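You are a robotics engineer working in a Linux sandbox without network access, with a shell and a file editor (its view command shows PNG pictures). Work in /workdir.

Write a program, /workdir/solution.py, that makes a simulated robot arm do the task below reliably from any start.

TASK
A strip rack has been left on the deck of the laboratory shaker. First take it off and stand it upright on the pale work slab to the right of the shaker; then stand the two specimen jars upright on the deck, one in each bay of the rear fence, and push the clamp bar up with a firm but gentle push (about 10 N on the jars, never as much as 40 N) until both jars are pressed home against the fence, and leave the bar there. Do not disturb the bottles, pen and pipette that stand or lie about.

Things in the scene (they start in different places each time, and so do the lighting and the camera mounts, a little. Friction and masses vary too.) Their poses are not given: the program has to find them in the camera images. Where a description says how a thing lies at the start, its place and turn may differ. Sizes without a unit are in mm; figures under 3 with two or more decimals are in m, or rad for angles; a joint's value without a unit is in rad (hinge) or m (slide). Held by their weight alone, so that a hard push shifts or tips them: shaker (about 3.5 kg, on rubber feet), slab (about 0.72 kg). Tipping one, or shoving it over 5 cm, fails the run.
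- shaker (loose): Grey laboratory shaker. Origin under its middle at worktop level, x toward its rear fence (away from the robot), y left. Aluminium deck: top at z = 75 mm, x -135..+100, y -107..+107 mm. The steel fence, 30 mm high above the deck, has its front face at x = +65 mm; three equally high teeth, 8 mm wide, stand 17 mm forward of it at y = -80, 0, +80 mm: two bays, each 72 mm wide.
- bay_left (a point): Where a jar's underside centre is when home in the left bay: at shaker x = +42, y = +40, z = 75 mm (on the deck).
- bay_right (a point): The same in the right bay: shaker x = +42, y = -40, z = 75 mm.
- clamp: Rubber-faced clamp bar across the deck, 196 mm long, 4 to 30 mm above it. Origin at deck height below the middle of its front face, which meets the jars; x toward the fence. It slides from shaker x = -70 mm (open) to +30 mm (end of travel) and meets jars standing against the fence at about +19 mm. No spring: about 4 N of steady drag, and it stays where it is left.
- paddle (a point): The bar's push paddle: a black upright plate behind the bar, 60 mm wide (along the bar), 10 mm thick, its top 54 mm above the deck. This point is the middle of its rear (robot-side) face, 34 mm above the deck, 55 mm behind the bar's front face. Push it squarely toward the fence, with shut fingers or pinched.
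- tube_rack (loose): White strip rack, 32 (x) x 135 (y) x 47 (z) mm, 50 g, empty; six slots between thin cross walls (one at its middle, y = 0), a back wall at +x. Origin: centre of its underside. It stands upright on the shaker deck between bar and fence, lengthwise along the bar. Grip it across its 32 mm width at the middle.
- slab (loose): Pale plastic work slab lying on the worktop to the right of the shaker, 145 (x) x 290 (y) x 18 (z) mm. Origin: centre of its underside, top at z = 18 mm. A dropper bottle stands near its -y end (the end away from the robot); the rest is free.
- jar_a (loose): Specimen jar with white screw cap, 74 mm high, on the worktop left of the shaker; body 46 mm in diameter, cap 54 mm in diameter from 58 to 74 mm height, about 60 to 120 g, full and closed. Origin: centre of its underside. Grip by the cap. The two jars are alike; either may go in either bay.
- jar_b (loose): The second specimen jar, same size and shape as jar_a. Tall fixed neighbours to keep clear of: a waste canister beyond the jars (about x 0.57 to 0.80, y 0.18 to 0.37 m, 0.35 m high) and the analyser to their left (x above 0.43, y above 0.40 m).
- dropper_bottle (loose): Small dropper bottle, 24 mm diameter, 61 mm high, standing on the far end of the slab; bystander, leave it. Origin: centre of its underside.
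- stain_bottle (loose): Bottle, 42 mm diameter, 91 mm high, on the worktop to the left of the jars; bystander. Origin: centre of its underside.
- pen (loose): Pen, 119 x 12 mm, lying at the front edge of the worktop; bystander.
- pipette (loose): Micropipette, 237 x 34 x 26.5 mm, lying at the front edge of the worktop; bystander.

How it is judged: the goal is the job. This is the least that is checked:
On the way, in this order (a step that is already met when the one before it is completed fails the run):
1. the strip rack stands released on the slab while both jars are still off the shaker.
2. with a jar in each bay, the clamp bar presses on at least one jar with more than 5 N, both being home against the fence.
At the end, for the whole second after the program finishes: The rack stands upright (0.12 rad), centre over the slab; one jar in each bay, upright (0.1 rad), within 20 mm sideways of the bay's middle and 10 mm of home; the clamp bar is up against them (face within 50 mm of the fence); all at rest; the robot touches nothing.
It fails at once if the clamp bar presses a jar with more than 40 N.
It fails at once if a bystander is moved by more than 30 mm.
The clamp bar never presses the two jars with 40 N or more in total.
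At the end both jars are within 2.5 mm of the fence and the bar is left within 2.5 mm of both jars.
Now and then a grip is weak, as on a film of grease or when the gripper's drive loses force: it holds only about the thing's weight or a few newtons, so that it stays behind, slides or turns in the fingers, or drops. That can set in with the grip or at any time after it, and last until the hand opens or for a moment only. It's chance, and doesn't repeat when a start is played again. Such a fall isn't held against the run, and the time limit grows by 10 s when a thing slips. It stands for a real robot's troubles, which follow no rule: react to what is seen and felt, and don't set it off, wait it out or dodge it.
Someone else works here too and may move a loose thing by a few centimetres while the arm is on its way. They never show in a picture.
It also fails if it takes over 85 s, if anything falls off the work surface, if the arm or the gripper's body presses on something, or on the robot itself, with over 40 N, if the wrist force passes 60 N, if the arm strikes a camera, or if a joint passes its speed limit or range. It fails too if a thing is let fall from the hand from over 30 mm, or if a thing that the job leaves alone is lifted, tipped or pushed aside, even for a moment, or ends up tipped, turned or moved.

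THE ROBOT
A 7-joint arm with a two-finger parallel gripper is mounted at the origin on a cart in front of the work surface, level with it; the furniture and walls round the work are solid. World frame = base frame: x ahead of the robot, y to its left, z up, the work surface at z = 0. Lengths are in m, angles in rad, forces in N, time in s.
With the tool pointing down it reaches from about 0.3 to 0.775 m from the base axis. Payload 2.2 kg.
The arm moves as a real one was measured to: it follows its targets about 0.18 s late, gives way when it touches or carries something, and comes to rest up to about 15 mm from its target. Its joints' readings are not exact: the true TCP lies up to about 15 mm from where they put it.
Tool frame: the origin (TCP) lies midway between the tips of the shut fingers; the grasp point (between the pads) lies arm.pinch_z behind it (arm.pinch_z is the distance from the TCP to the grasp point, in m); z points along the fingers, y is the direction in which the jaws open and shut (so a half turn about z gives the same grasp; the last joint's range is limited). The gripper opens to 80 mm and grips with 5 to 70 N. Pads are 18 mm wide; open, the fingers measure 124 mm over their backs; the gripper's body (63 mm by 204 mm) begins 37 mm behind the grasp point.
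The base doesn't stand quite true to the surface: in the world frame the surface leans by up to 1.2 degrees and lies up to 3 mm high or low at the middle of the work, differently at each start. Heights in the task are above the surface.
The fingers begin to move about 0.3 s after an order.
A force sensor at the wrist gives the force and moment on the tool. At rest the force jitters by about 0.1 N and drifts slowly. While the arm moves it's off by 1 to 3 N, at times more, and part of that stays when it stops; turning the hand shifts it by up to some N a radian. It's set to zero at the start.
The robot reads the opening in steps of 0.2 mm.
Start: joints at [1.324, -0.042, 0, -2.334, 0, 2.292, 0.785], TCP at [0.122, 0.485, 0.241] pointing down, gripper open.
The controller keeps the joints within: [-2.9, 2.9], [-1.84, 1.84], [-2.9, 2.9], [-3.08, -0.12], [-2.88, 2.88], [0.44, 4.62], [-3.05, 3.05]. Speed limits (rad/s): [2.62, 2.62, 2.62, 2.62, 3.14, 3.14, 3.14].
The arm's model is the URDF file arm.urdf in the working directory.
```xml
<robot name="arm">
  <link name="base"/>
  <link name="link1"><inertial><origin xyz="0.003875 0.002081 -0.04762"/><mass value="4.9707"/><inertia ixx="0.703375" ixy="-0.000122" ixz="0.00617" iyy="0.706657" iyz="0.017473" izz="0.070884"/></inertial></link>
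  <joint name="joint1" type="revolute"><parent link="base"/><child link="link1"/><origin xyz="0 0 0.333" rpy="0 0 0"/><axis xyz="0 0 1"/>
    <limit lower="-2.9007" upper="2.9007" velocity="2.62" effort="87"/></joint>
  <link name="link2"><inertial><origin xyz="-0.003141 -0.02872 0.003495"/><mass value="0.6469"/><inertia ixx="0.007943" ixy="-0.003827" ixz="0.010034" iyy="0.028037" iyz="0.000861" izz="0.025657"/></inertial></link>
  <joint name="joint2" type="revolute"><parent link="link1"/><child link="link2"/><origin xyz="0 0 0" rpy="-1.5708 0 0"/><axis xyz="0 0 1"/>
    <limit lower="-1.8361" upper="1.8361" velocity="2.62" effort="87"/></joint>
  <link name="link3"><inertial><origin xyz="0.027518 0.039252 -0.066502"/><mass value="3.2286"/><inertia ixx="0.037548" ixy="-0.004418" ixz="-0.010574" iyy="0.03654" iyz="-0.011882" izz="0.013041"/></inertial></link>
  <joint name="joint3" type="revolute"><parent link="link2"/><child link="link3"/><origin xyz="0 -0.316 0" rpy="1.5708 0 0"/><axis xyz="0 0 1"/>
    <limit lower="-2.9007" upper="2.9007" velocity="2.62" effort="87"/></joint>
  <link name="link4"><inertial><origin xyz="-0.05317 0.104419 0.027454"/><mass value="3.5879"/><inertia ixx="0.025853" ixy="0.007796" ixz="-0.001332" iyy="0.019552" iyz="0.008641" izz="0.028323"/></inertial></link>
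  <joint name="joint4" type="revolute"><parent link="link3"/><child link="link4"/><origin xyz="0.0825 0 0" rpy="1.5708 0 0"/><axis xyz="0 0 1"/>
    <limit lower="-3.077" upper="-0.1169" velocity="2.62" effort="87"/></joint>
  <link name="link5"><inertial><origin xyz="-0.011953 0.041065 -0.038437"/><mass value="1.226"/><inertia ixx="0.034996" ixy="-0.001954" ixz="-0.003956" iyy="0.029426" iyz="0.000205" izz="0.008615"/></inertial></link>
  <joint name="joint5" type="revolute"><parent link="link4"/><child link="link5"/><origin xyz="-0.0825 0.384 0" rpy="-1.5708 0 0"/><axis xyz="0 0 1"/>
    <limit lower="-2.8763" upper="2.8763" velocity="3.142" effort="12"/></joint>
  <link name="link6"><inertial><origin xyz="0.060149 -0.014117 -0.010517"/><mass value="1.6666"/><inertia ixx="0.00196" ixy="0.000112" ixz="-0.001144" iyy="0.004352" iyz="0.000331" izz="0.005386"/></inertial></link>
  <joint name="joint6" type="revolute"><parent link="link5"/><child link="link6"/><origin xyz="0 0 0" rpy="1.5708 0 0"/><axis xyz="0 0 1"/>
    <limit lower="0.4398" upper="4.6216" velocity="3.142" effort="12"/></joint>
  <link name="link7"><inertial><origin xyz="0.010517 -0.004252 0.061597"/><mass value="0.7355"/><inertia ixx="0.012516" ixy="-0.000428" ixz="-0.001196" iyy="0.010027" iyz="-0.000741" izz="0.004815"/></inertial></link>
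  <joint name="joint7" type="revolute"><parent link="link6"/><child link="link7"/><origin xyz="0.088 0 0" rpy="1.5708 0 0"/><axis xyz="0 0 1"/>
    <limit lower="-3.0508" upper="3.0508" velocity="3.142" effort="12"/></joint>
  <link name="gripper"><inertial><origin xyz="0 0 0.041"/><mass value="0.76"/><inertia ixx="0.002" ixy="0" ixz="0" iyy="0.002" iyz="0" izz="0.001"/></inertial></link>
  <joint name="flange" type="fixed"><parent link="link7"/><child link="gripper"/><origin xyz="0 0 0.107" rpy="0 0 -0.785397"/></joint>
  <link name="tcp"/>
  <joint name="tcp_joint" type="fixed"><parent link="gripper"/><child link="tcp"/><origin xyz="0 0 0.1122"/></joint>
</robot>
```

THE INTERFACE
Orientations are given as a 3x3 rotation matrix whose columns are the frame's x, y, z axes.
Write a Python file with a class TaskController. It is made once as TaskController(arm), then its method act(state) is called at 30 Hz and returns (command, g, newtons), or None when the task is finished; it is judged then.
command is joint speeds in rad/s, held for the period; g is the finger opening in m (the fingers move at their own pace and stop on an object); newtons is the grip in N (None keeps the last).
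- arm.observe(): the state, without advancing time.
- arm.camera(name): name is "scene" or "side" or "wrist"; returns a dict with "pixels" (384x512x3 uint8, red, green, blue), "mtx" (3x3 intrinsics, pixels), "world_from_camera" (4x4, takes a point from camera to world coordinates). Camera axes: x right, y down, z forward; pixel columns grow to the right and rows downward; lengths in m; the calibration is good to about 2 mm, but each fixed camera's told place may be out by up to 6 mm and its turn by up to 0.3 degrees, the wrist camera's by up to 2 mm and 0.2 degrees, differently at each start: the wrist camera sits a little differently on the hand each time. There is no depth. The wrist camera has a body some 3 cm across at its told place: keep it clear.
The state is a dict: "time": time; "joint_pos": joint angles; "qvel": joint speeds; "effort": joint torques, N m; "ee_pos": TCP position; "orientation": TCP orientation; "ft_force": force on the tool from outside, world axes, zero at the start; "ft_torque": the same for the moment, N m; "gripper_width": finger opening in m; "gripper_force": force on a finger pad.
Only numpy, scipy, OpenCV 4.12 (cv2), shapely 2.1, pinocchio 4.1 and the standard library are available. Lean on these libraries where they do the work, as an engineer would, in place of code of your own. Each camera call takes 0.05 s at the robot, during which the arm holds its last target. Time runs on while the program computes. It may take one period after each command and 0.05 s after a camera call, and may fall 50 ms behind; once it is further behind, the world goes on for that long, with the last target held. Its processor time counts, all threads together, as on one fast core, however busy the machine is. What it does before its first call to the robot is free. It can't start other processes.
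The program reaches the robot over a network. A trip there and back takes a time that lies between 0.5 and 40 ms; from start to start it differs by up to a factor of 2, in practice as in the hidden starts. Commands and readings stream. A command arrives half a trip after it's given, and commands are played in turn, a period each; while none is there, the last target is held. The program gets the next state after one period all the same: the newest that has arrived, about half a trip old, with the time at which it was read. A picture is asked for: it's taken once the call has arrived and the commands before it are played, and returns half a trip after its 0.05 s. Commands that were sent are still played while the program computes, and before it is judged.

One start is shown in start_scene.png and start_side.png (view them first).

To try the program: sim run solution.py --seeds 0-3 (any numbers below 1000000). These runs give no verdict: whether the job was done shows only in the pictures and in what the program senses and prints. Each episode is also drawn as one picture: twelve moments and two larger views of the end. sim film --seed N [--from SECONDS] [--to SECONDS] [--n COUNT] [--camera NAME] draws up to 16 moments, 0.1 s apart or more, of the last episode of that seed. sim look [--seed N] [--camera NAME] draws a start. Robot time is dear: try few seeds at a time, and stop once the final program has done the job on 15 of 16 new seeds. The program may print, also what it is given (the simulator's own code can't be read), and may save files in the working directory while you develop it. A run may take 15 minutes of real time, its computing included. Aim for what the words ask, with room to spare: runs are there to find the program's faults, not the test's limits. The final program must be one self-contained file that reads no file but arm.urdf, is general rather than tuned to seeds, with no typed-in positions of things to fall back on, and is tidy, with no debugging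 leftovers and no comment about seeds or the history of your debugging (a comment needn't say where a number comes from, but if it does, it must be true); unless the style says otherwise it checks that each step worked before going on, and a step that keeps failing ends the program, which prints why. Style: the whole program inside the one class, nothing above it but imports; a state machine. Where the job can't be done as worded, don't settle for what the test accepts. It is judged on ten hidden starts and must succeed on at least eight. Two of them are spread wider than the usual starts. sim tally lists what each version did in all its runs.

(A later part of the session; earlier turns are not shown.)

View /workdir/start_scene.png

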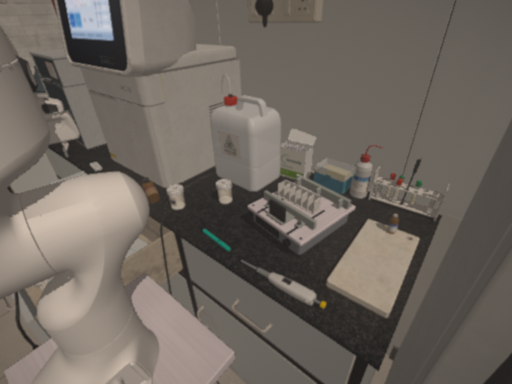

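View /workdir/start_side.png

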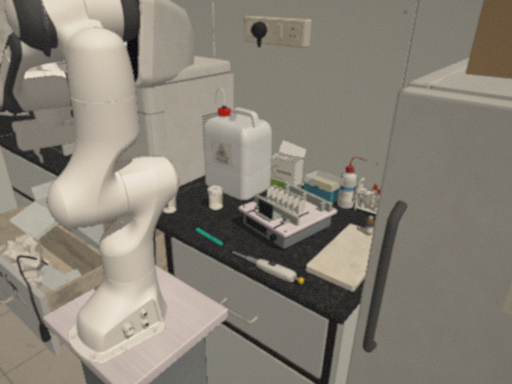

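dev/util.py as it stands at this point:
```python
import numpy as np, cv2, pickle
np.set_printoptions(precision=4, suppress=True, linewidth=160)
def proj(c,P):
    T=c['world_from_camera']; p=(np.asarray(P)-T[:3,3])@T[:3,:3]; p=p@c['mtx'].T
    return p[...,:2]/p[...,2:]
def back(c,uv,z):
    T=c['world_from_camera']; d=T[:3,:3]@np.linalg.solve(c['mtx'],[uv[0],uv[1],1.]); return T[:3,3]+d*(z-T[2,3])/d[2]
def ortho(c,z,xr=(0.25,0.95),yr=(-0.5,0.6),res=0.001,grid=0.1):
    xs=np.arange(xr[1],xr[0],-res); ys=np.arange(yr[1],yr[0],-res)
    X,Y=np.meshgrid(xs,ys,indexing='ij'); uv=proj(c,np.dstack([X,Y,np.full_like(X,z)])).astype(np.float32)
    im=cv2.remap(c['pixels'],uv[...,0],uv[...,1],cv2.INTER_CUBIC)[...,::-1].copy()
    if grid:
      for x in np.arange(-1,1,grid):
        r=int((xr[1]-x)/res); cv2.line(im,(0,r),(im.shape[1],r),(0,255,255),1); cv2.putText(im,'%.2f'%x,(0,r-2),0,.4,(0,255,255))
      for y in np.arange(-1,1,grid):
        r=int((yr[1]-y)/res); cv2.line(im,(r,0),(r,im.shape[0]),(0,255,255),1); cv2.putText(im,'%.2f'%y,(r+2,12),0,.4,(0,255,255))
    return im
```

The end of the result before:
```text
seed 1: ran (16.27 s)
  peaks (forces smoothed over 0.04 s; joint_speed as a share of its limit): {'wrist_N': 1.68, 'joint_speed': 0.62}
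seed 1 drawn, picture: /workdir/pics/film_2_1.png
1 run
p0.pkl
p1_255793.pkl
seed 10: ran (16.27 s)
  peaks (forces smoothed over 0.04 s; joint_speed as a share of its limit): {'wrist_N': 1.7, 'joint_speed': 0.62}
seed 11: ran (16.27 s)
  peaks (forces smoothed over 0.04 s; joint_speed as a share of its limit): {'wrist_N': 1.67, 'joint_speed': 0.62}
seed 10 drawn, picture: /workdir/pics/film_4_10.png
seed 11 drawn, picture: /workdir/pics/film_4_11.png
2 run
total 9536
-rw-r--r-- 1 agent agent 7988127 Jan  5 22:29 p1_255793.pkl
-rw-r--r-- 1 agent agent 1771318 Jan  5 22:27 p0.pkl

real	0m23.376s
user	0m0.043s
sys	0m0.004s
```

```bash
cd /workdir/dev; python3 -c "
from util import *
log,sh=pickle.load(open('../data/p1_255793.pkl','rb'))
I=[cv2.resize(s[1]['wrist']['pixels'][...,::-1],None,fx=1.3,fy=1.3,interpolation=cv2.INTER_CUBIC) for s in sh[1:]]
cv2.imwrite('../pics/m.png',np.vstack([np.hstack(I[:3]),np.hstack(I[3:])]))
cv2.imwrite('../pics/o.png',np.hstack([cv2.resize(sh[i][1]['wrist']['pixels'][...,::-1],None,fx=2,fy=2,interpolation=cv2.INTER_CUBIC) for i in (3,4)]))
for st,c,s2 in sh:
    T=np.eye(4); T[:3,:3]=s2['orientation']; T[:3,3]=s2['ee_pos']
    print(st['time'],s2['time'],(np.linalg.inv(T)@c['wrist']['world_from_camera'])[:3].ravel())
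for st,q,x in log[::4]:
    print('%.3f'%st['time'],(st['joint_pos']-q).round(4)*1000,((st['ee_pos']-x[:3])*1000).round(1),st['ft_force'].round(2))
"
```

View /workdir/pics/m.png

View /workdir/pics/o.png

```text
0.0 0.1583 [-0.0004 -0.9291 -0.3697  0.0804  1.      0.0001 -0.0013  0.0126  0.0012 -0.3697  0.9291 -0.0918]
4.0583 4.2083 [-0.0004 -0.9291 -0.3697  0.0804  1.      0.0001 -0.0013  0.0126  0.0012 -0.3697  0.9291 -0.0918]
6.3083 6.3667 [-0.0004 -0.9291 -0.3697  0.0804  1.      0.0001 -0.0013  0.0126  0.0012 -0.3697  0.9291 -0.0918]
8.4667 8.5167 [-0.0004 -0.9291 -0.3697  0.0804  1.      0.0001 -0.0013  0.0126  0.0012 -0.3697  0.9291 -0.0918]
10.8167 10.8667 [-0.0004 -0.9291 -0.3697  0.0804  1.      0.0001 -0.0013  0.0126  0.0012 -0.3697  0.9291 -0.0918]
12.6667 12.825 [-0.0004 -0.9291 -0.3697  0.0804  1.      0.0001 -0.0013  0.0126  0.0012 -0.3697  0.9291 -0.0918]
14.925 14.975 [-0.0004 -0.9291 -0.3697  0.0804  1.      0.0001 -0.0013  0.0126  0.0012 -0.3697  0.9291 -0.0918]
0.000 [-0.   1.1  0.1  1.8  0.  -2.8  0.1] [-0.  0. -0.] [0. 0. 0.]
0.292 [ 5.7  7.9  0.1  6.   0.  -0.1 16.7] [-2.4  2.4 -1.4] [-0.04 -0.07  0.12]
0.425 [29.5 35.2  0.1 22.1  0.  11.  84.4] [-12.   11.8  -6.9] [-0.    0.07 -0.02]
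0.558 [ 71.7  85.9   0.1  48.7   0.   34.9 193.9] [-27.9  29.4 -17.9] [-1.53  0.78 -0.47]
0.692 [115.  139.4   0.1  69.    0.   67.1 301. ] [-41.3  48.4 -30.8] [-0.35  0.88 -1.68]
0.825 [148.2 166.5   0.   70.1   0.   88.4 384.6] [-48.3  61.5 -39. ] [-1.    1.27 -2.08]
0.958 [166.  157.1  -1.1  51.    0.   96.4 428.1] [-48.5  66.2 -40.1] [-0.02  1.19 -1.33]
1.092 [163.7 120.   -3.7  20.9   0.   91.2 420.6] [-43.3  61.6 -35.8] [ 0.2  -0.95 -0.06]
1.225 [139.4  74.4  -6.1  -6.1   0.   77.  362.3] [-34.4  49.6 -28.7] [ 0.66 -0.59 -0.36]
1.358 [ 98.7  34.7  -7.1 -27.    0.   63.5 266.3] [-23.9  32.5 -22.2] [ 1.47 -0.6   2.4 ]
1.492 [ 53.8  10.5  -7.1 -33.8   0.   49.3 157.5] [-13.1  15.6 -16.1] [ 0.21 -1.68  0.22]
1.625 [ 19.9   3.   -7.1 -26.1   0.   35.5  69.6] [ -3.8   4.3 -10.5] [ 0.58 -1.16  0.36]
1.758 [ 12.3   4.9  -7.1 -19.2   0.   30.6  40.1] [-0.7  2.5 -8.5] [ 0.21 -0.48  0.28]
1.892 [ 31.5  16.5  -7.  -13.    0.   35.6  75.7] [ -3.6  11.  -10.1] [-0.01  0.03  0.12]
2.025 [ 71.1  40.3  -7.   -2.4   0.   46.  155.5] [ -8.9  28.1 -14.3] [-0.84  0.85 -0.92]
2.158 [116.2  65.9  -7.    8.5   0.   55.9 250.6] [-13.2  47.3 -18.8] [ 0.18  0.49 -0.17]
2.292 [155.1  78.3  -7.   12.5   0.   60.2 336.2] [-15.   62.8 -21.3] [ 0.36  0.16 -0.45]
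2.425 [180.3  69.4  -7.    3.8   0.   58.5 394.3] [-15.1  71.3 -21.5] [ 0.05  1.02 -0.65]
2.558 [185.4  41.3  -7.  -18.7   0.   54.4 411.7] [-14.9  71.4 -20.9] [-0.23 -1.01  2.14]
2.692 [168.4   4.9  -7.  -49.3   0.   52.4 383.9] [-15.4  63.6 -21. ] [ 0.21 -0.38 -1.14]
2.825 [133.9 -22.1  -7.  -69.    0.   48.7 317.4] [-14.8  50.3 -19.8] [ 0.66 -1.28 -1.22]
2.958 [ 90.8 -38.   -7.  -72.8   0.   42.5 227.2] [-13.5  33.7 -15.7] [ 1.28 -0.5   0.95]
3.092 [ 49.2 -43.1  -7.  -64.4   0.   34.7 133.5] [-11.7  17.3 -10.1] [-0.04 -1.59 -0.56]
3.225 [ 20.  -36.3  -7.  -50.    0.   28.9  61.5] [-8.6  5.4 -6.4] [ 0.23 -1.82  0.38]
3.358 [ 11.1 -27.7  -7.  -40.9   0.   26.8  31.9] [-6.1  1.7 -5.7] [ 0.35 -0.72 -0.4 ]
3.492 [ 11.  -22.9  -7.  -37.9   0.   26.7  25.9] [-5.   1.7 -6.3] [ 0.23 -0.23 -0.18]
3.625 [ 11.  -21.7  -7.  -37.3   0.   26.5  24.3] [-4.8  1.7 -6.5] [ 0.27 -0.07  0.  ]
3.758 [ 11.  -21.7  -6.9 -37.    0.   26.2  23.9] [-4.9  1.7 -6.4] [ 0.48 -0.22  0.24]
3.892 [ 11.  -21.7  -6.9 -36.8   0.   26.   23.8] [-4.8  1.7 -6.4] [ 0.32 -0.17 -0.05]
4.025 [ 11.  -21.7  -7.  -36.8   0.   26.   23.7] [-4.8  1.7 -6.4] [ 0.25 -0.28  0.08]
4.308 [  6.2 -21.9  -6.9 -32.8   0.   21.8  18.9] [-4.8 -0.3 -4.7] [ 0.27 -0.31 -0.06]
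4.442 [-21.4 -24.1  -6.6 -10.5   0.   -2.8  -8.7] [ -4.8 -11.7   4.7] [ 0.18 -0.71 -0.06]
4.575 [-75.1 -31.1  -3.5  31.6   0.  -55.7 -66.9] [ -4.6 -33.1  23.2] [-0.4  -2.11  0.51]
4.708 [-125.7  -50.    -3.1   69.7    0.  -122.7 -134.2] [ -4.3 -55.   43.5] [ 0.66 -2.2   0.1 ]
4.842 [-151.1  -85.    -2.8   71.     0.  -159.2 -165.1] [ -2.3 -67.4  56. ] [ 2.01 -1.63  2.62]
4.975 [-146.1 -120.6   -1.6   41.1    0.  -163.2 -162. ] [ -1.7 -67.7  57.5] [ 0.3   0.17 -0.09]
5.108 [-117.9 -133.7    0.2    3.7    0.  -138.5 -134.7] [ -2.9 -57.7  49.6] [ 0.3  -1.16 -2.15]
5.242 [ -77.7 -111.6    1.6  -18.9    0.   -96.1  -95. ] [ -4.6 -40.5  34.5] [-0.45  0.33 -0.23]
5.375 [-37.2 -64.3   2.4 -24.2   0.  -48.  -55. ] [ -6.1 -21.3  15.4] [ 1.11  1.01 -1.21]
5.508 [ -9.2 -22.    2.4 -24.6   0.  -10.8 -27.5] [-7.9 -7.7 -1.1] [ 0.55  1.04 -1.07]
5.642 [ -2.5  -6.1   2.4 -22.2   0.   -0.6 -20.3] [-7.8 -4.2 -6.6] [ 0.18  0.19 -0.49]
5.775 [ -2.5  -5.7   2.4 -19.    0.   -0.6 -20.2] [-6.6 -3.6 -5.4] [ 0.32 -0.04 -0.19]
5.908 [ -2.5  -5.7   2.4 -16.8   0.   -0.6 -20.2] [-5.8 -3.2 -4.6] [ 0.13  0.08 -0.04]
6.042 [ -2.5  -5.7   2.4 -16.6   0.   -0.6 -20.2] [-5.7 -3.1 -4.4] [ 0.28 -0.11 -0.01]
6.175 [ -2.5  -5.7   2.4 -16.6   0.   -0.6 -20.2] [-5.8 -3.1 -4.4] [ 0.23 -0.37 -0.16]
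6.308 [ -2.4  -5.6   2.4 -16.6   0.   -0.6 -20.1] [-5.8 -3.1 -4.4] [ 0.16 -0.44 -0.27]
6.500 [  6.3  -5.    2.4 -15.9   0.   -0.7 -11.4] [-7.5  0.7 -4.4] [ 0.27 -0.4  -0.04]
6.633 [ 40.2  -3.7   2.3 -14.3   0.   -0.9  22.8] [-14.1  15.3  -4.4] [ 0.2   0.1  -0.17]
6.767 [ 92.2  -5.3   2.3 -16.2   0.   -0.6  86.8] [-24.1  37.9  -4.4] [-0.57  0.55  0.  ]
6.900 [136.9 -16.4   2.3 -28.9   0.    0.9 146.4] [-32.7  57.9  -4.4] [-0.89  0.8   0.33]
7.033 [154.9 -40.4   2.1 -54.6   0.    4.7 169.1] [-37.4  67.2  -3.6] [1.21 0.94 0.03]
7.167 [144.2 -67.8   0.8 -82.4   0.   10.8 160.2] [-37.8  64.5  -1.4] [ 0.07 -1.25 -1.88]
7.300 [112.8 -80.2  -1.1 -95.9   0.   17.6 129.2] [-33.8  52.1   0.1] [ 0.18 -2.22 -0.74]
7.433 [ 71.  -70.9  -2.4 -87.6   0.   22.6  87.9] [-26.   33.5   0. ] [ 0.2  -1.84 -0.79]
7.567 [ 31.1 -46.8  -2.7 -63.6   0.   24.5  48.6] [-16.6  14.3  -1.3] [-0.06 -1.21  0.12]
7.700 [  7.9 -24.6  -2.7 -41.5   0.   24.6  25.7] [-9.3  2.7 -3. ] [ 0.75 -1.57  0.25]
7.833 [  4.7 -14.9  -2.6 -32.3   0.   24.6  21.9] [-6.5  1.1 -4. ] [ 0.49 -0.35 -0.15]
7.967 [  4.7 -13.8  -2.6 -30.8   0.   24.6  21.9] [-5.9  1.1 -3.9] [ 0.29 -0.63 -0.02]
8.100 [  4.7 -13.8  -2.6 -30.4   0.   24.6  21.9] [-5.8  1.1 -3.8] [ 0.24 -0.38 -0.01]
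8.233 [  4.7 -13.8  -2.6 -30.4   0.   24.6  21.9] [-5.8  1.1 -3.8] [ 0.17 -0.28  0.  ]
8.367 [  4.7 -13.8  -2.6 -30.4   0.   24.6  21.9] [-5.8  1.1 -3.8] [ 0.14 -0.43 -0.04]
8.550 [  4.7 -13.9  -2.6 -30.5   0.   24.6  20.6] [-5.8  1.1 -3.8] [ 0.28 -0.31 -0.02]
8.683 [  4.7 -14.8  -2.6 -32.8   0.   25.9  -8.3] [-6.4  1.1 -4.2] [ 0.09 -0.35 -0.08]
8.817 [  4.7 -17.9  -2.6 -39.5   0.   30.  -98.1] [-7.9  1.1 -5.2] [ 0.12 -0.35 -0.25]
8.950 [   4.7  -23.3   -2.6  -49.8    0.    35.4 -219.9] [-10.4   1.1  -6.3] [-0.62 -0.47 -0.75]
9.083 [   4.7  -29.9   -2.6  -60.5    0.    40.2 -326. ] [-13.    1.1  -7.1] [ 0.1  -0.62  0.11]
9.217 [   4.7  -35.    -2.6  -68.5    0.    43.8 -400.9] [-14.8   1.1  -7.5] [ 0.01 -0.31 -0.52]
9.350 [   4.7  -37.6   -2.6  -72.2    0.    45.7 -431.2] [-15.5   1.1  -7.6] [ 0.09 -1.15 -1.06]
9.483 [   4.7  -37.4   -2.6  -71.     0.    45.5 -411.2] [-15.    1.1  -7.2] [-0.57 -2.7  -1.05]
9.617 [   4.7  -34.8   -2.6  -65.3    0.    43.  -345.1] [-13.3   1.1  -6.3] [-0.67 -0.05  0.2 ]
9.750 [   4.7  -30.3   -2.6  -56.3    0.    38.9 -247. ] [-11.    1.1  -5.1] [ 0.22 -0.74  0.21]
9.883 [   4.7  -25.2   -2.6  -46.3    0.    34.2 -141.2] [-8.5  1.1 -3.8] [-0.6  -0.44 -0.19]
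10.017 [  4.7 -20.9  -2.6 -38.6   0.   30.7 -62.4] [-6.6  1.1 -3. ] [-0.66  0.16 -0.53]
10.150 [  4.7 -18.7  -2.6 -35.3   0.   29.4 -30.9] [-5.7  1.1 -2.8] [-0.06 -0.33  0.14]
10.283 [  4.7 -18.   -2.6 -34.6   0.   29.3 -22.2] [-5.6  1.1 -2.9] [-0.   -0.18 -0.06]
10.417 [  4.7 -18.   -2.6 -34.6   0.   29.3 -19.8] [-5.6  1.1 -3. ] [ 0.04 -0.1  -0.15]
10.550 [  4.7 -18.   -2.6 -34.6   0.   29.3 -19.2] [-5.6  1.1 -3. ] [-0.01 -0.12 -0.04]
10.683 [  4.7 -18.   -2.6 -34.6   0.   29.3 -19. ] [-5.6  1.1 -3. ] [-0.03 -0.05 -0.11]
10.817 [  4.7 -18.   -2.6 -34.6   0.   29.2 -19. ] [-5.6  1.2 -2.9] [ 0.04 -0.14 -0.03]
11.000 [  6.  -22.1  -2.6 -31.    0.   21.5 -17.7] [-5.6  1.9  0.2] [-0.18  0.06 -0.12]
11.133 [ 10.6 -36.6  -2.6 -18.7   0.   -6.2 -13. ] [-5.7  4.4 11.2] [ 0.26 -0.16  0.55]
11.267 [ 17.5 -57.   -2.6  -0.4   0.  -52.3  -5.3] [-6.2  8.2 26.4] [ 0.04 -0.03  0.65]
11.400 [ 21.8 -70.8  -2.6  16.    0.  -90.2   3.7] [-5.2 10.6 37.7] [-0.01  0.34  1.05]
11.533 [ 21.4 -68.4  -2.6  18.2   0.  -91.2  11.5] [-3.1 10.4 37.2] [ 0.53  1.21 -0.34]
11.667 [ 17.3 -47.6  -2.6  10.8   0.  -66.1  16.1] [-2.5  8.1 24.8] [-0.82  0.04 -0.87]
11.800 [ 12.1 -17.3  -2.6   4.8   0.  -33.7  17.4] [-2.3  5.3  8.5] [ 0.28 -0.12 -0.83]
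11.933 [  9.1   2.9  -2.6   3.7   0.  -15.4  17.4] [-2.1  3.6 -1.4] [ 0.16 -0.47 -0.86]
12.067 [  8.8   6.2  -2.6   3.7   0.  -12.4  17.4] [-1.9  3.4 -3. ] [0.25 0.14 0.14]
12.200 [  8.8   6.2  -2.6   3.7   0.  -11.8  17.4] [-1.8  3.4 -2.9] [ 0.18 -0.15  0.22]
12.333 [  8.8   6.2  -2.6   3.7   0.  -11.6  17.4] [-1.8  3.4 -2.9] [ 0.02 -0.26  0.05]
12.467 [  8.8   6.2  -2.6   3.7   0.  -11.6  17.4] [-1.8  3.4 -2.9] [-0.12 -0.17 -0.04]
12.600 [  8.8   6.2  -2.6   3.7   0.  -11.6  17.4] [-1.8  3.4 -2.9] [ 0.17 -0.02  0.1 ]
12.892 [ 10.3   6.8  -2.6   4.3   0.  -11.5  18.9] [-1.6  4.2 -3. ] [ 0.19 -0.13  0.07]
13.025 [ 24.7  13.   -2.6   9.6   0.  -10.7  33.3] [ 0.4 12.1 -4.2] [0.21 0.01 0.06]
13.158 [56.5 27.1 -2.6 20.9  0.  -7.9 67.7] [ 5.2 29.2 -7.1] [-0.3   0.99 -0.2 ]
13.292 [ 93.   45.2  -2.6  33.1   0.   -1.6 104.8] [ 12.3  48.2 -11.5] [ 0.44  1.   -0.12]
13.425 [118.3  56.3  -2.6  36.1   0.    8.9 130.2] [ 19.2  60.5 -15.2] [-0.08  0.23  0.31]
13.558 [123.6  52.8  -2.7  24.7   0.   22.7 136.6] [ 22.6  62.1 -16.7] [ 1.08  0.08 -0.85]
13.692 [108.5  40.2  -3.    7.9   0.   34.2 122.9] [ 21.7  53.3 -15.6] [ 0.01  0.37 -0.21]
13.825 [78.4 26.3 -3.4 -4.7  0.  35.5 94.2] [ 16.   37.6 -13.1] [-0.02 -2.08 -1.44]
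13.958 [ 42.5  15.7  -3.5 -11.9   0.   33.3  59.6] [  8.   19.7 -10.6] [-1.22 -0.69 -0.45]
14.092 [ 14.   10.6  -3.5 -13.2   0.   30.   31.5] [ 1.6  5.5 -8.6] [-0.41 -1.28  0.3 ]
14.225 [  4.8   9.2  -3.5 -13.2   0.   28.8  21.7] [-0.4  0.9 -8. ] [-0.09 -0.72 -0.12]
14.358 [  4.8   9.2  -3.2 -13.2   0.   28.6  21.5] [-0.4  1.1 -8. ] [ 0.02 -0.04 -0.02]
14.492 [  4.8   9.2  -3.2 -13.2   0.   28.6  21.5] [-0.4  1.1 -8. ] [ 0.09  0.03 -0.1 ]
14.625 [  4.8   9.2  -3.2 -13.2   0.   28.6  21.5] [-0.4  1.  -8. ] [-0.04 -0.05 -0.28]
14.758 [  4.8   9.2  -3.2 -13.2   0.   28.6  21.5] [-0.4  1.  -8. ] [ 0.06 -0.13 -0.2 ]
14.892 [  4.8   9.2  -3.2 -13.2   0.   28.6  21.5] [-0.4  1.1 -8. ] [ 0.06 -0.09 -0.07]
```

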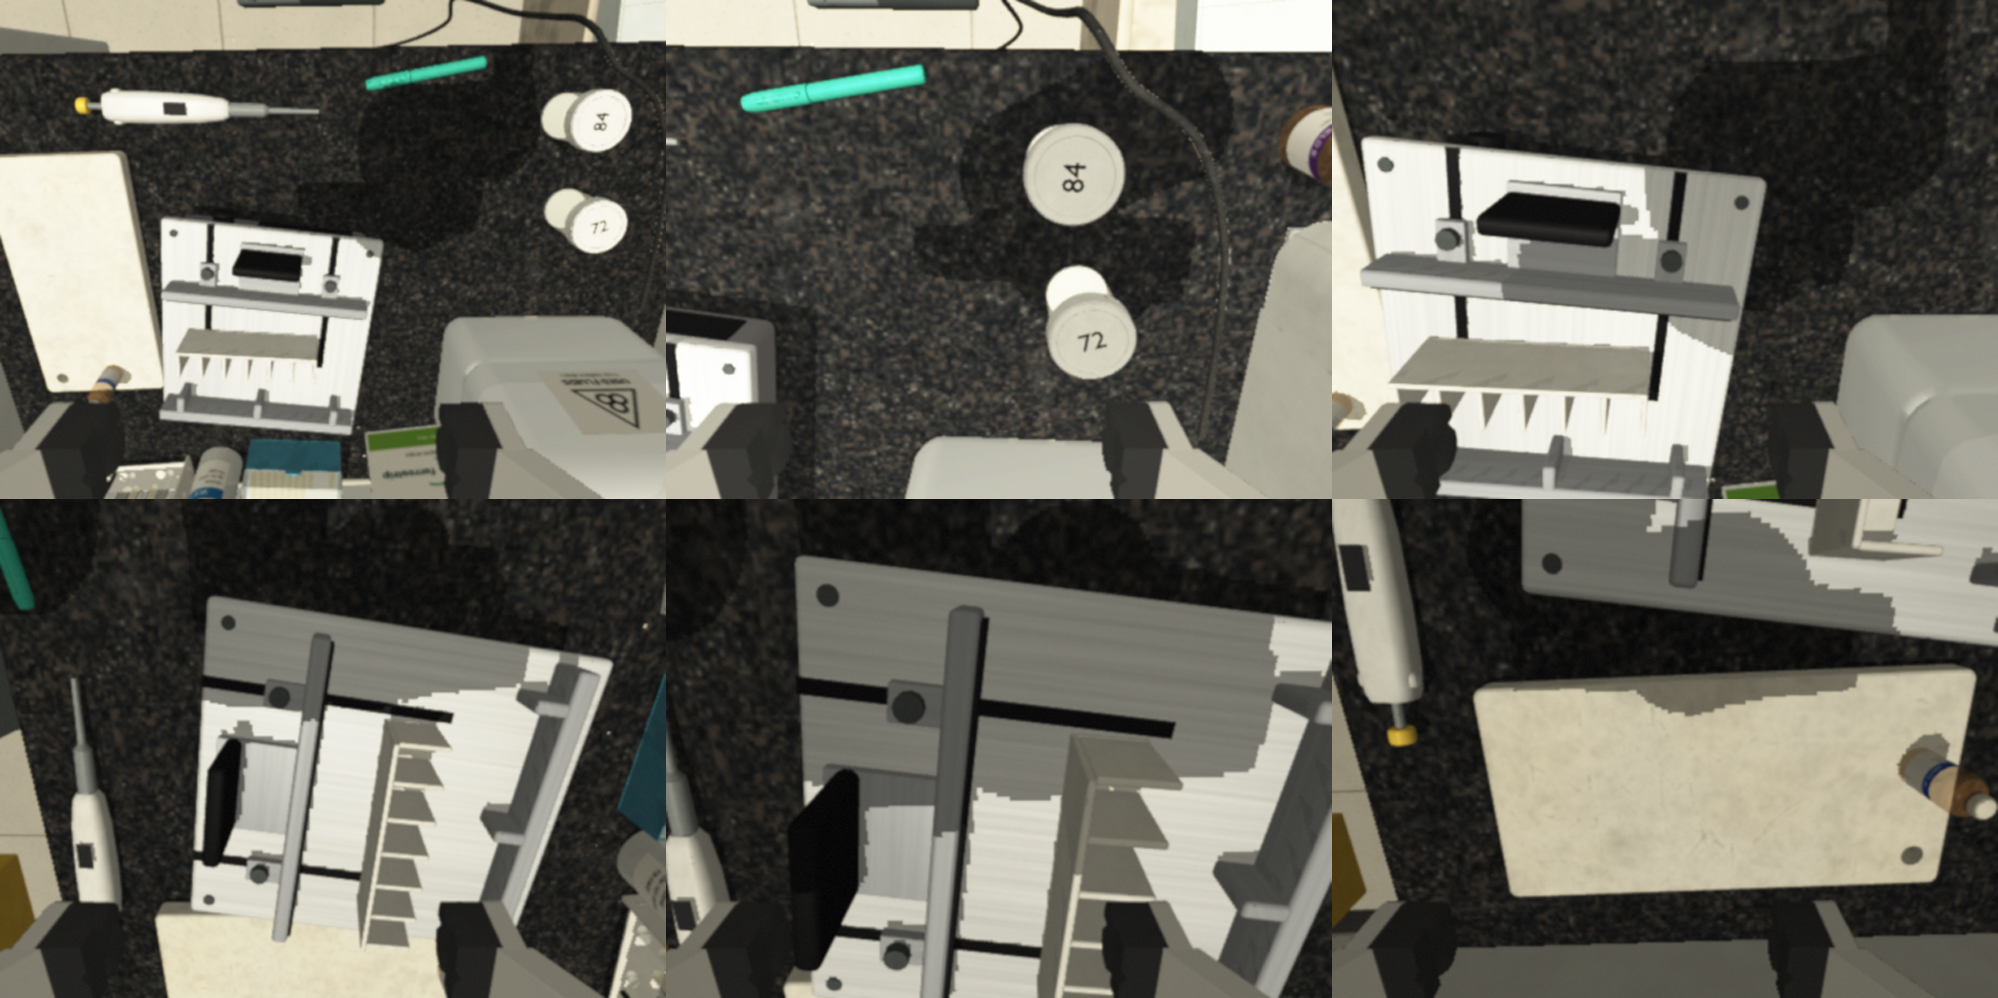

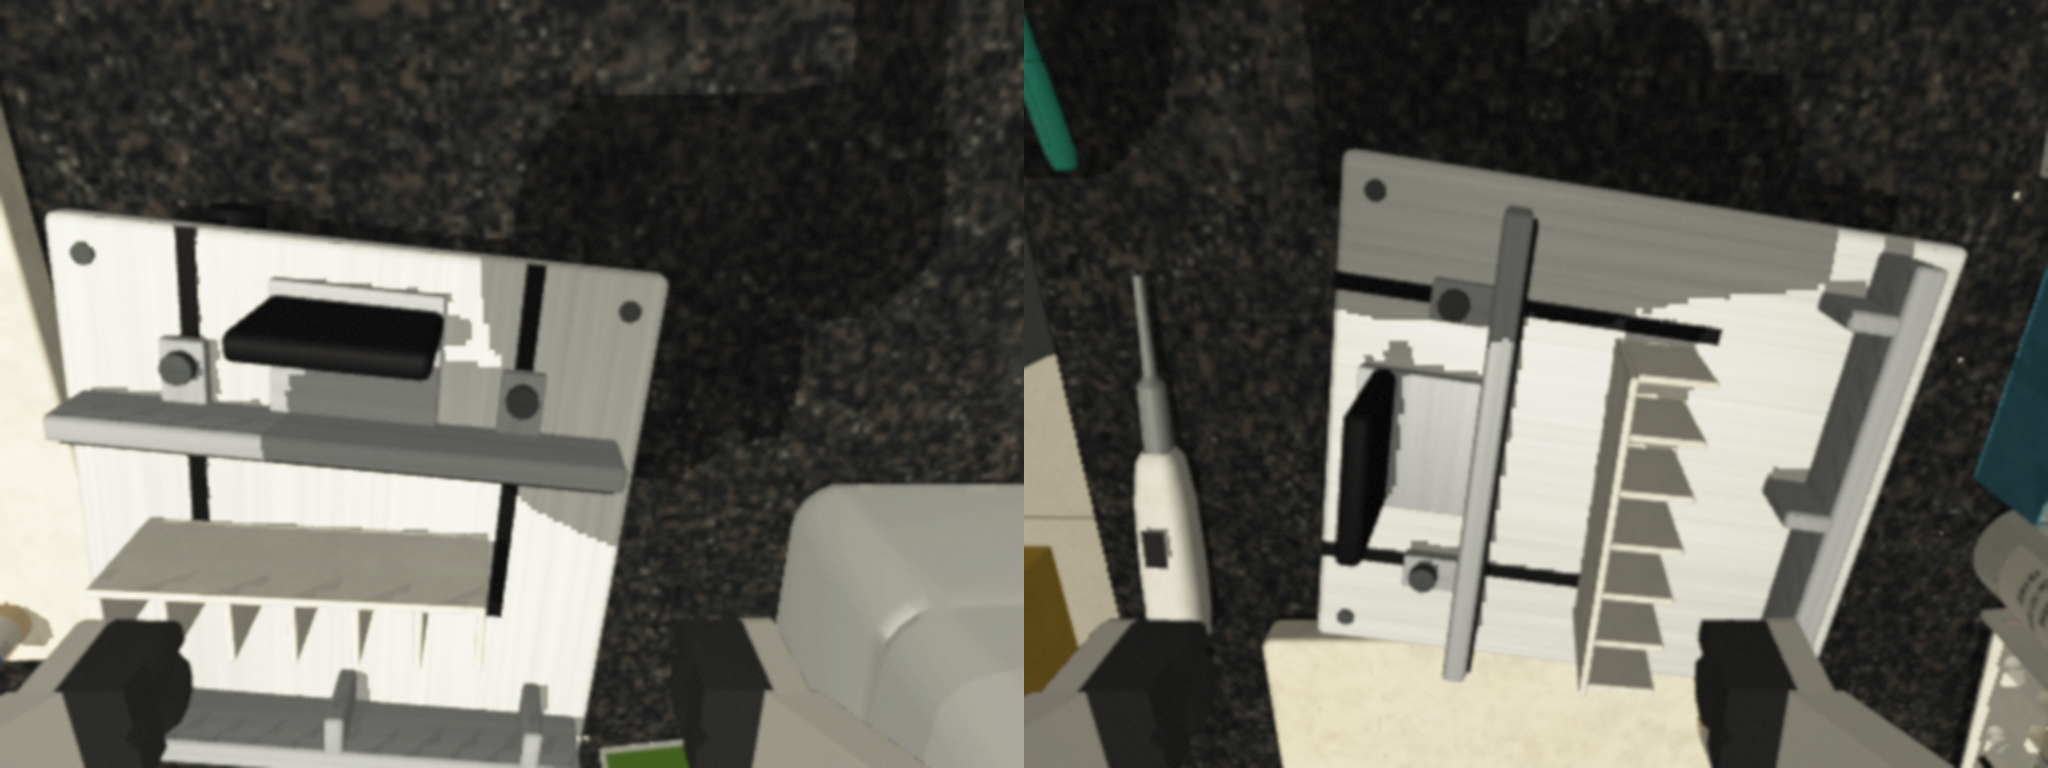

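```bash
cd /workdir/dev; cat > ident.py <<'E'
from util import *
import pinocchio as pin
log,sh=pickle.load(open('../data/p1_255793.pkl','rb'))
m=pin.buildModelFromUrdf('../arm.urdf'); d=m.createData(); f=m.getFrameId('tcp')
t=np.array([l[0]['time'] for l in log]); q=np.array([l[0]['joint_pos'] for l in log]); v=np.array([l[0]['qvel'] for l in log]); e=np.array([l[0]['effort'] for l in log]); qt=np.array([l[1] for l in log])
g=np.array([pin.computeGeneralizedGravity(m,d,x).copy() for x in q])
a=np.gradient(v,t,axis=0)
dyn=np.array([pin.rnea(m,d,*x).copy() for x in zip(q,v,a)])
J=np.array([pin.computeFrameJacobian(m,d,x,f,pin.LOCAL_WORLD_ALIGNED).copy() for x in q])
Jf=np.array([pin.computeFrameJacobian(m,d,x,m.getFrameId('gripper'),pin.LOCAL_WORLD_ALIGNED).copy() for x in q])
print('noise',q[-10:].std(0)*1000,e[-10:].std(0))
for j in range(7):
    k=abs(v[:,j])>0.03
    if k.sum()>10:
        A=np.c_[np.sign(v[k,j]),v[k,j],a[k,j],np.ones(k.sum())]; c=np.linalg.lstsq(A,(e-dyn)[k,j],rcond=None)[0]; print(j,c,((e-dyn)[k,j]-A@c).std())
for i in range(0,len(t),12): print('%.2f'%t[i],(e-g)[i].round(2),v[i].round(2))
for nm,JJ in (('tcp',J),('fl',Jf)):
 for lag in (0.03,0.05,0.07,0.09,0.11,0.13):
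    ql=np.array([np.interp(t-lag,t,qt[:,j]) for j in range(7)]).T; dq=ql-q
    cols=[]
    for x in (dq,-v):
        for j in range(7): c=np.zeros_like(x); c[:,j]=x[:,j]; cols.append(c.ravel())
        for s in (slice(0,3),slice(3,6)): cols.append(np.einsum('nij,nik,nk->nj',JJ[:,s],JJ[:,s],x).ravel())
    A=np.array(cols).T; b=(e-g).ravel(); c=np.linalg.lstsq(A,b,rcond=None)[0]; print(nm,lag,c.round(1),(b-A@c).std())
E
python3 ident.py
```

```text
noise [0.0027 0.0019 0.0043 0.0017 0.003  0.0026 0.0035] [0.0036 0.0042 0.0054 0.0048 0.0058 0.0052 0.0069]
0 [ 0.8367  0.213   0.1478 -0.4423] 0.12489305874912439
1 [ 1.1612  0.5504  0.2071 -1.0432] 0.12404557159937651
3 [ 1.1751 -0.3125  0.1021  1.306 ] 0.1441878194499456
5 [0.4996 0.3917 0.0775 0.1497] 0.1014232864165896
6 [0.5018 0.0418 0.0394 0.0051] 0.017146691070399532
0.00 [-0.41 -0.33 -0.42 -0.01 -0.   -0.03  0.01] [ 0. -0.  0.  0.  0. -0. -0.]
0.56 [-3.19 -3.53 -2.42 -0.12 -0.28 -0.48 -0.69] [-0.12 -0.03  0.   -0.03 -0.   -0.   -0.42]
0.96 [-2.22 -3.54 -1.9   0.22 -0.25 -0.62 -0.65] [-0.74 -0.55 -0.01 -0.14 -0.   -0.41 -1.81]
1.36 [ 0.3  -0.84  0.23  1.57 -0.13 -0.56 -0.42] [-0.63 -0.26 -0.    0.    0.   -0.23 -1.5 ]
1.76 [-0.4  -1.44  0.14  1.91 -0.18 -0.52 -0.45] [-0.01  0.   -0.    0.02 -0.   -0.02 -0.12]
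2.16 [-2.96 -3.37 -1.8   1.9  -0.44 -0.49 -0.67] [-0.31 -0.09 -0.   -0.    0.   -0.13 -0.74]
2.56 [-1.62 -1.87 -1.21  1.45 -0.35 -0.39 -0.61] [-0.86 -0.21 -0.    0.   -0.   -0.19 -1.81]
2.96 [ 0.23  0.31  0.24  2.5  -0.08 -0.26 -0.43] [-0.58  0.    0.    0.15 -0.   -0.1  -1.28]
3.36 [-0.46  0.18  0.14  2.39 -0.13 -0.24 -0.46] [-0.    0.05  0.    0.04  0.   -0.   -0.09]
3.76 [-0.5   0.21  0.1   2.58 -0.16 -0.22 -0.51] [ 0. -0.  0.  0.  0. -0. -0.]
4.31 [-0.49  0.21  0.12  2.6  -0.15 -0.22 -0.52] [ 0. -0.  0. -0.  0. -0. -0.]
4.71 [ 2.63  2.33  2.09 -1.42  0.46  0.94  0.61] [ 0.38  0.11 -0.   -0.19  0.    0.27  0.31]
5.11 [-0.11  0.59 -0.05  0.73  0.2   0.86  0.46] [ 0.68  0.54  0.01 -0.2   0.    0.72  0.68]
5.51 [-1.27 -2.72 -1.22  3.45  0.17  0.89  0.47] [ 0.13  0.22  0.    0.01 -0.    0.17  0.12]
5.91 [-0.52 -0.88 -0.78  2.14  0.18  0.65  0.51] [-0. -0.  0.  0.  0.  0.  0.]
6.31 [-0.52 -0.94 -0.78  2.23  0.18  0.67  0.51] [ 0. -0.  0. -0. -0. -0.  0.]
6.77 [-3.4  -1.01 -2.68  2.09 -0.28  0.67 -0.56] [-0.19  0.    0.   -0.    0.   -0.   -0.01]
7.17 [-1.72  0.7  -1.62  2.42 -0.26  0.5  -0.5 ] [-0.73  0.09 -0.01  0.14 -0.    0.   -0.73]
7.57 [ 0.72 -0.41  0.6   2.08 -0.2  -0.09 -0.45] [-0.28  0.21  0.    0.22 -0.    0.   -0.27]
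7.97 [-0.32 -0.3   0.01  2.42 -0.21 -0.2  -0.51] [ 0. -0.  0.  0. -0. -0. -0.]
8.37 [-0.31 -0.3   0.02  2.43 -0.21 -0.19 -0.51] [ 0.  0.  0. -0.  0. -0.  0.]
8.82 [-1.   -0.26 -0.68  2.57  0.25 -0.2   0.62] [-0.   -0.    0.    0.01  0.    0.    0.01]
9.22 [-0.8   0.12 -0.48  2.62  0.09 -0.22  0.72] [-0.    0.04 -0.    0.12  0.   -0.07  1.55]
9.62 [-0.63  0.12 -0.31  2.25 -0.05 -0.37  0.51] [-0.    0.07 -0.    0.15  0.   -0.07  1.71]
10.02 [-0.81  0.13 -0.49  2.1   0.03 -0.45  0.38] [-0.    0.02  0.    0.04  0.   -0.02  0.4 ]
10.42 [-0.97  0.13 -0.63  2.25  0.13 -0.45  0.52] [-0.   -0.    0.   -0.    0.    0.    0.01]
10.82 [-0.97  0.14 -0.65  2.26  0.13 -0.46  0.5 ] [-0. -0. -0. -0. -0. -0.  0.]
11.27 [-1.77  1.85 -1.24  0.29  0.07  0.64  0.4 ] [-0.02  0.1   0.   -0.    0.    0.    0.  ]
11.67 [-1.19 -0.57 -0.72  0.56 -0.16  0.67 -0.26] [-0.06  0.31 -0.   -0.08 -0.    0.36 -0.  ]
12.07 [-1.2  -1.08 -0.68  0.85 -0.18  0.64 -0.34] [-0.    0.    0.    0.    0.    0.01 -0.  ]
12.47 [-1.2  -1.1  -0.66  0.9  -0.18  0.69 -0.33] [-0.  0. -0.  0.  0.  0. -0.]
13.03 [-1.67 -1.21 -1.03  0.84 -0.17  0.69 -0.37] [-0. -0.  0. -0. -0. -0.  0.]
13.43 [-3.64 -2.97 -2.78  0.22 -0.24  0.17 -0.56] [-0.43 -0.07  0.   -0.04 -0.    0.   -0.42]
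13.82 [ 0.17 -1.88  0.17  0.9  -0.26 -0.45 -0.47] [-0.49 -0.08  0.   -0.   -0.   -0.07 -0.48]
14.22 [ 0.02 -1.94  0.37  2.06 -0.25 -0.38 -0.48] [-0.   -0.    0.   -0.   -0.   -0.   -0.01]
14.62 [-0.12 -1.97  0.26  2.06 -0.25 -0.37 -0.51] [-0.  0. -0. -0. -0. -0.  0.]
tcp 0.03 [   15.8    28.1     6.8    34.  -4818.1    19.4     3.    278.9    10.6     2.5     5.1     5.8     7.9    10.4     3.      0.3    38.7     2. ] 0.33405258166572394
tcp 0.05 [   22.3    31.8     9.1    32.4 -5584.7    21.6     4.6   314.7    12.3     3.3     5.7     5.7     7.5    10.2     3.1     0.5    39.1     2.1] 0.2773104671539262
tcp 0.07 [   32.1    36.1    12.3    29.8 -6206.3    23.9     6.9   353.3    13.8     4.3     6.4     5.4     7.      9.4     3.2     0.8    38.7     2.1] 0.2219450708818817
tcp 0.09 [   44.4    40.9    16.5    26.7 -6596.9    26.      9.    389.5    14.9     5.2     6.9     5.      6.3     8.4     3.1     1.     36.4     2.1] 0.18593793056400393
tcp 0.11 [   59.     45.8    21.2    23.2 -6821.7    27.9     9.9   423.1    15.6     6.      7.3     4.7     5.5     7.2     2.9     0.9    32.5     1.9] 0.18939009643985508
tcp 0.13 [   73.6    50.3    25.6    19.7 -6994.1    29.2     8.9   451.     16.5     6.1     7.4     4.5     4.7     6.2     2.6     0.6    26.8     1.7] 0.23793429319619297
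fl 0.03 [  13.5   18.9    1.8   39.2 2907.3   17.4    1.9  292.2   12.5    2.     3.9   11.1    9.2    4.4    2.     0.1   40.8    2.3] 0.3231104411102955
fl 0.05 [  19.    21.     2.7   37.9 2244.9   18.8    3.2  332.9   14.6    2.7    4.4   10.3    8.8    3.9    2.     0.3   41.8    2.5] 0.25823745515640695
fl 0.07 [  27.7   23.6    4.5   35.4 1687.3   20.3    5.1  378.1   16.6    3.6    5.     8.9    8.2    2.6    1.9    0.6   41.9    2.6] 0.18796134595965408
fl 0.09 [  38.9   26.7    7.4   32.1 1352.8   21.7    6.9  421.7   17.9    4.5    5.5    7.3    7.3    0.9    1.8    0.7   40.2    2.5] 0.12947419918472225
fl 0.11 [  52.6   30.1   11.2   28.2 1160.5   23.1    7.5  463.7   18.9    5.2    6.     5.6    6.3   -1.     1.5    0.6   36.7    2.3] 0.1177467590013751
fl 0.13 [ 66.9  33.4  15.1  24.2 994.6  24.1   6.2 500.4  19.7   5.4   6.3   4.2   5.3  -2.9   1.2   0.3  31.    2. ] 0.17413429602091396
```

```bash
cd /workdir/dev; sed -i '/^for i in range(0,len/,$d' ident.py; cat >> ident.py <<'E'
# commanded target as a function of time (command i is played over [t_i, t_i+dt]); with camera stalls use the next state's time
tt=np.arange(0,t[-1],0.002); te=np.r_[t[1:],t[-1]+1/30]
T=np.c_[te-1/30+1e-4,te].ravel(); Q=np.stack([np.r_[qt[:1],qt[:-1]],qt],1).reshape(-1,7)
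o=np.argsort(T,kind='stable'); Qc=np.array([np.interp(tt,T[o],Q[o,j]) for j in range(7)]).T+np.array([1.324,-0.042,0,-2.334,0,2.292,0.785])*0
from scipy.signal import lfilter
res=[]
for tau in (0.001,0.02,0.04,0.06,0.08):
  al=1-np.exp(-0.002/tau); Qf=lfilter([al],[1,al-1],Qc-Qc[0],axis=0)+Qc[0]
  for lag in np.arange(0,0.1,0.005):
    dq=np.array([np.interp(t-lag,tt,Qf[:,j]) for j in range(7)]).T-q
    cols=[]
    for x in (dq,-v):
        for j in (0,1,2,3,5,6): c=np.zeros_like(x); c[:,j]=x[:,j]; cols.append(c.ravel())
        for s in (slice(0,3),slice(3,6)): cols.append(np.einsum('nij,nik,nk->nj',Jf[:,s],Jf[:,s],x).ravel())
    for j in range(7): c=np.zeros_like(x); c[:,j]=1; cols.append(c.ravel())
    A=np.array(cols).T; b=(e-g).ravel(); c=np.linalg.lstsq(A,b,rcond=None)[0]; res.append(((b-A@c).std(),tau,lag,c.round(1)))
for r in sorted(res,key=lambda r:r[0])[:5]: print(r)
print(np.diff(t)[:40])
E
python3 ident.py
cat > deck.py <<'E'
from util import *
log,sh=pickle.load(open('../data/p1_255793.pkl','rb'))
I=[ortho(sh[i][1]['wrist'],z,(0.44,0.76),(-0.22,0.1),0.0005,0.02*0) for z in (0.075,0.122) for i in (1,3,4)]
cv2.imwrite('../pics/o.png',np.vstack([np.hstack(I[:3]),np.hstack(I[3:])]))
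E
python3 deck.py
```

View /workdir/pics/o.png

```text
noise [0.0027 0.0019 0.0043 0.0017 0.003  0.0026 0.0035] [0.0036 0.0042 0.0054 0.0048 0.0058 0.0052 0.0069]
0 [ 0.8367  0.213   0.1478 -0.4423] 0.12489305874912439
1 [ 1.1612  0.5504  0.2071 -1.0432] 0.12404557159937651
3 [ 1.1751 -0.3125  0.1021  1.306 ] 0.1441878194499456
5 [0.4996 0.3917 0.0775 0.1497] 0.1014232864165896
6 [0.5018 0.0418 0.0394 0.0051] 0.017146691070399532
(np.float64(0.06200423513173236), 0.04, np.float64(0.03), array([ 37.8,  30.8,  49.2,  27.6,  23.4,   8.4, 405. ,  16.6,   4. ,   5.7,   2.4,   5.6,   1.8,   0.8,  34.2,   2.1,  -0.2,  -0.1,  -0.2,   0.2,  -0. ,
         0.1,   0. ]))
(np.float64(0.0623687482273948), 0.02, np.float64(0.045), array([ 38.2,  30.4,  50.2,  27.6,  23.3,   8.4, 402.8,  16.7,   4.3,   5.8,   2.4,   5.7,   1.9,   0.8,  35.9,   2.2,  -0.2,  -0.1,  -0.2,   0.2,  -0. ,
         0.1,   0. ]))
(np.float64(0.0625413356756709), 0.06, np.float64(0.015), array([ 35.8,  31.4,  47.5,  28. ,  23.4,   8.4, 396.6,  16.2,   3.6,   5.6,   3. ,   5.4,   1.6,   0.7,  31.3,   2. ,  -0.2,  -0.1,  -0.2,   0.2,  -0. ,
         0.1,   0. ]))
(np.float64(0.06320504624617398), 0.001, np.float64(0.06), array([ 37.5,  30.1,  50.6,  27.8,  23.1,   8.3, 395.8,  16.6,   4.3,   5.8,   2.6,   5.8,   1.9,   0.8,  36.5,   2.3,  -0.2,  -0.1,  -0.2,   0.2,  -0. ,
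         0.1,   0. ]))
(np.float64(0.06334300088162095), 0.04, np.float64(0.025), array([ 35.9,  30.6,  49.5,  28.2,  23.1,   8.1, 389.4,  16.4,   4. ,   5.7,   3.1,   5.7,   1.8,   0.8,  34.3,   2.2,  -0.2,  -0.1,  -0.2,   0.2,  -0. ,
         0.1,   0. ]))
[0.1917 0.0333 0.0333 0.0334 0.0333 0.0333 0.0334 0.0333 0.0333 0.0334 0.0333 0.0333 0.0334 0.0333 0.0333 0.0334 0.0333 0.0333 0.0334 0.0333 0.0333 0.0334
 0.0333 0.0333 0.0334 0.0333 0.0333 0.0334 0.0333 0.0333 0.0334 0.0333 0.0333 0.0334 0.0333 0.0333 0.0334 0.0333 0.0333 0.0334]
```

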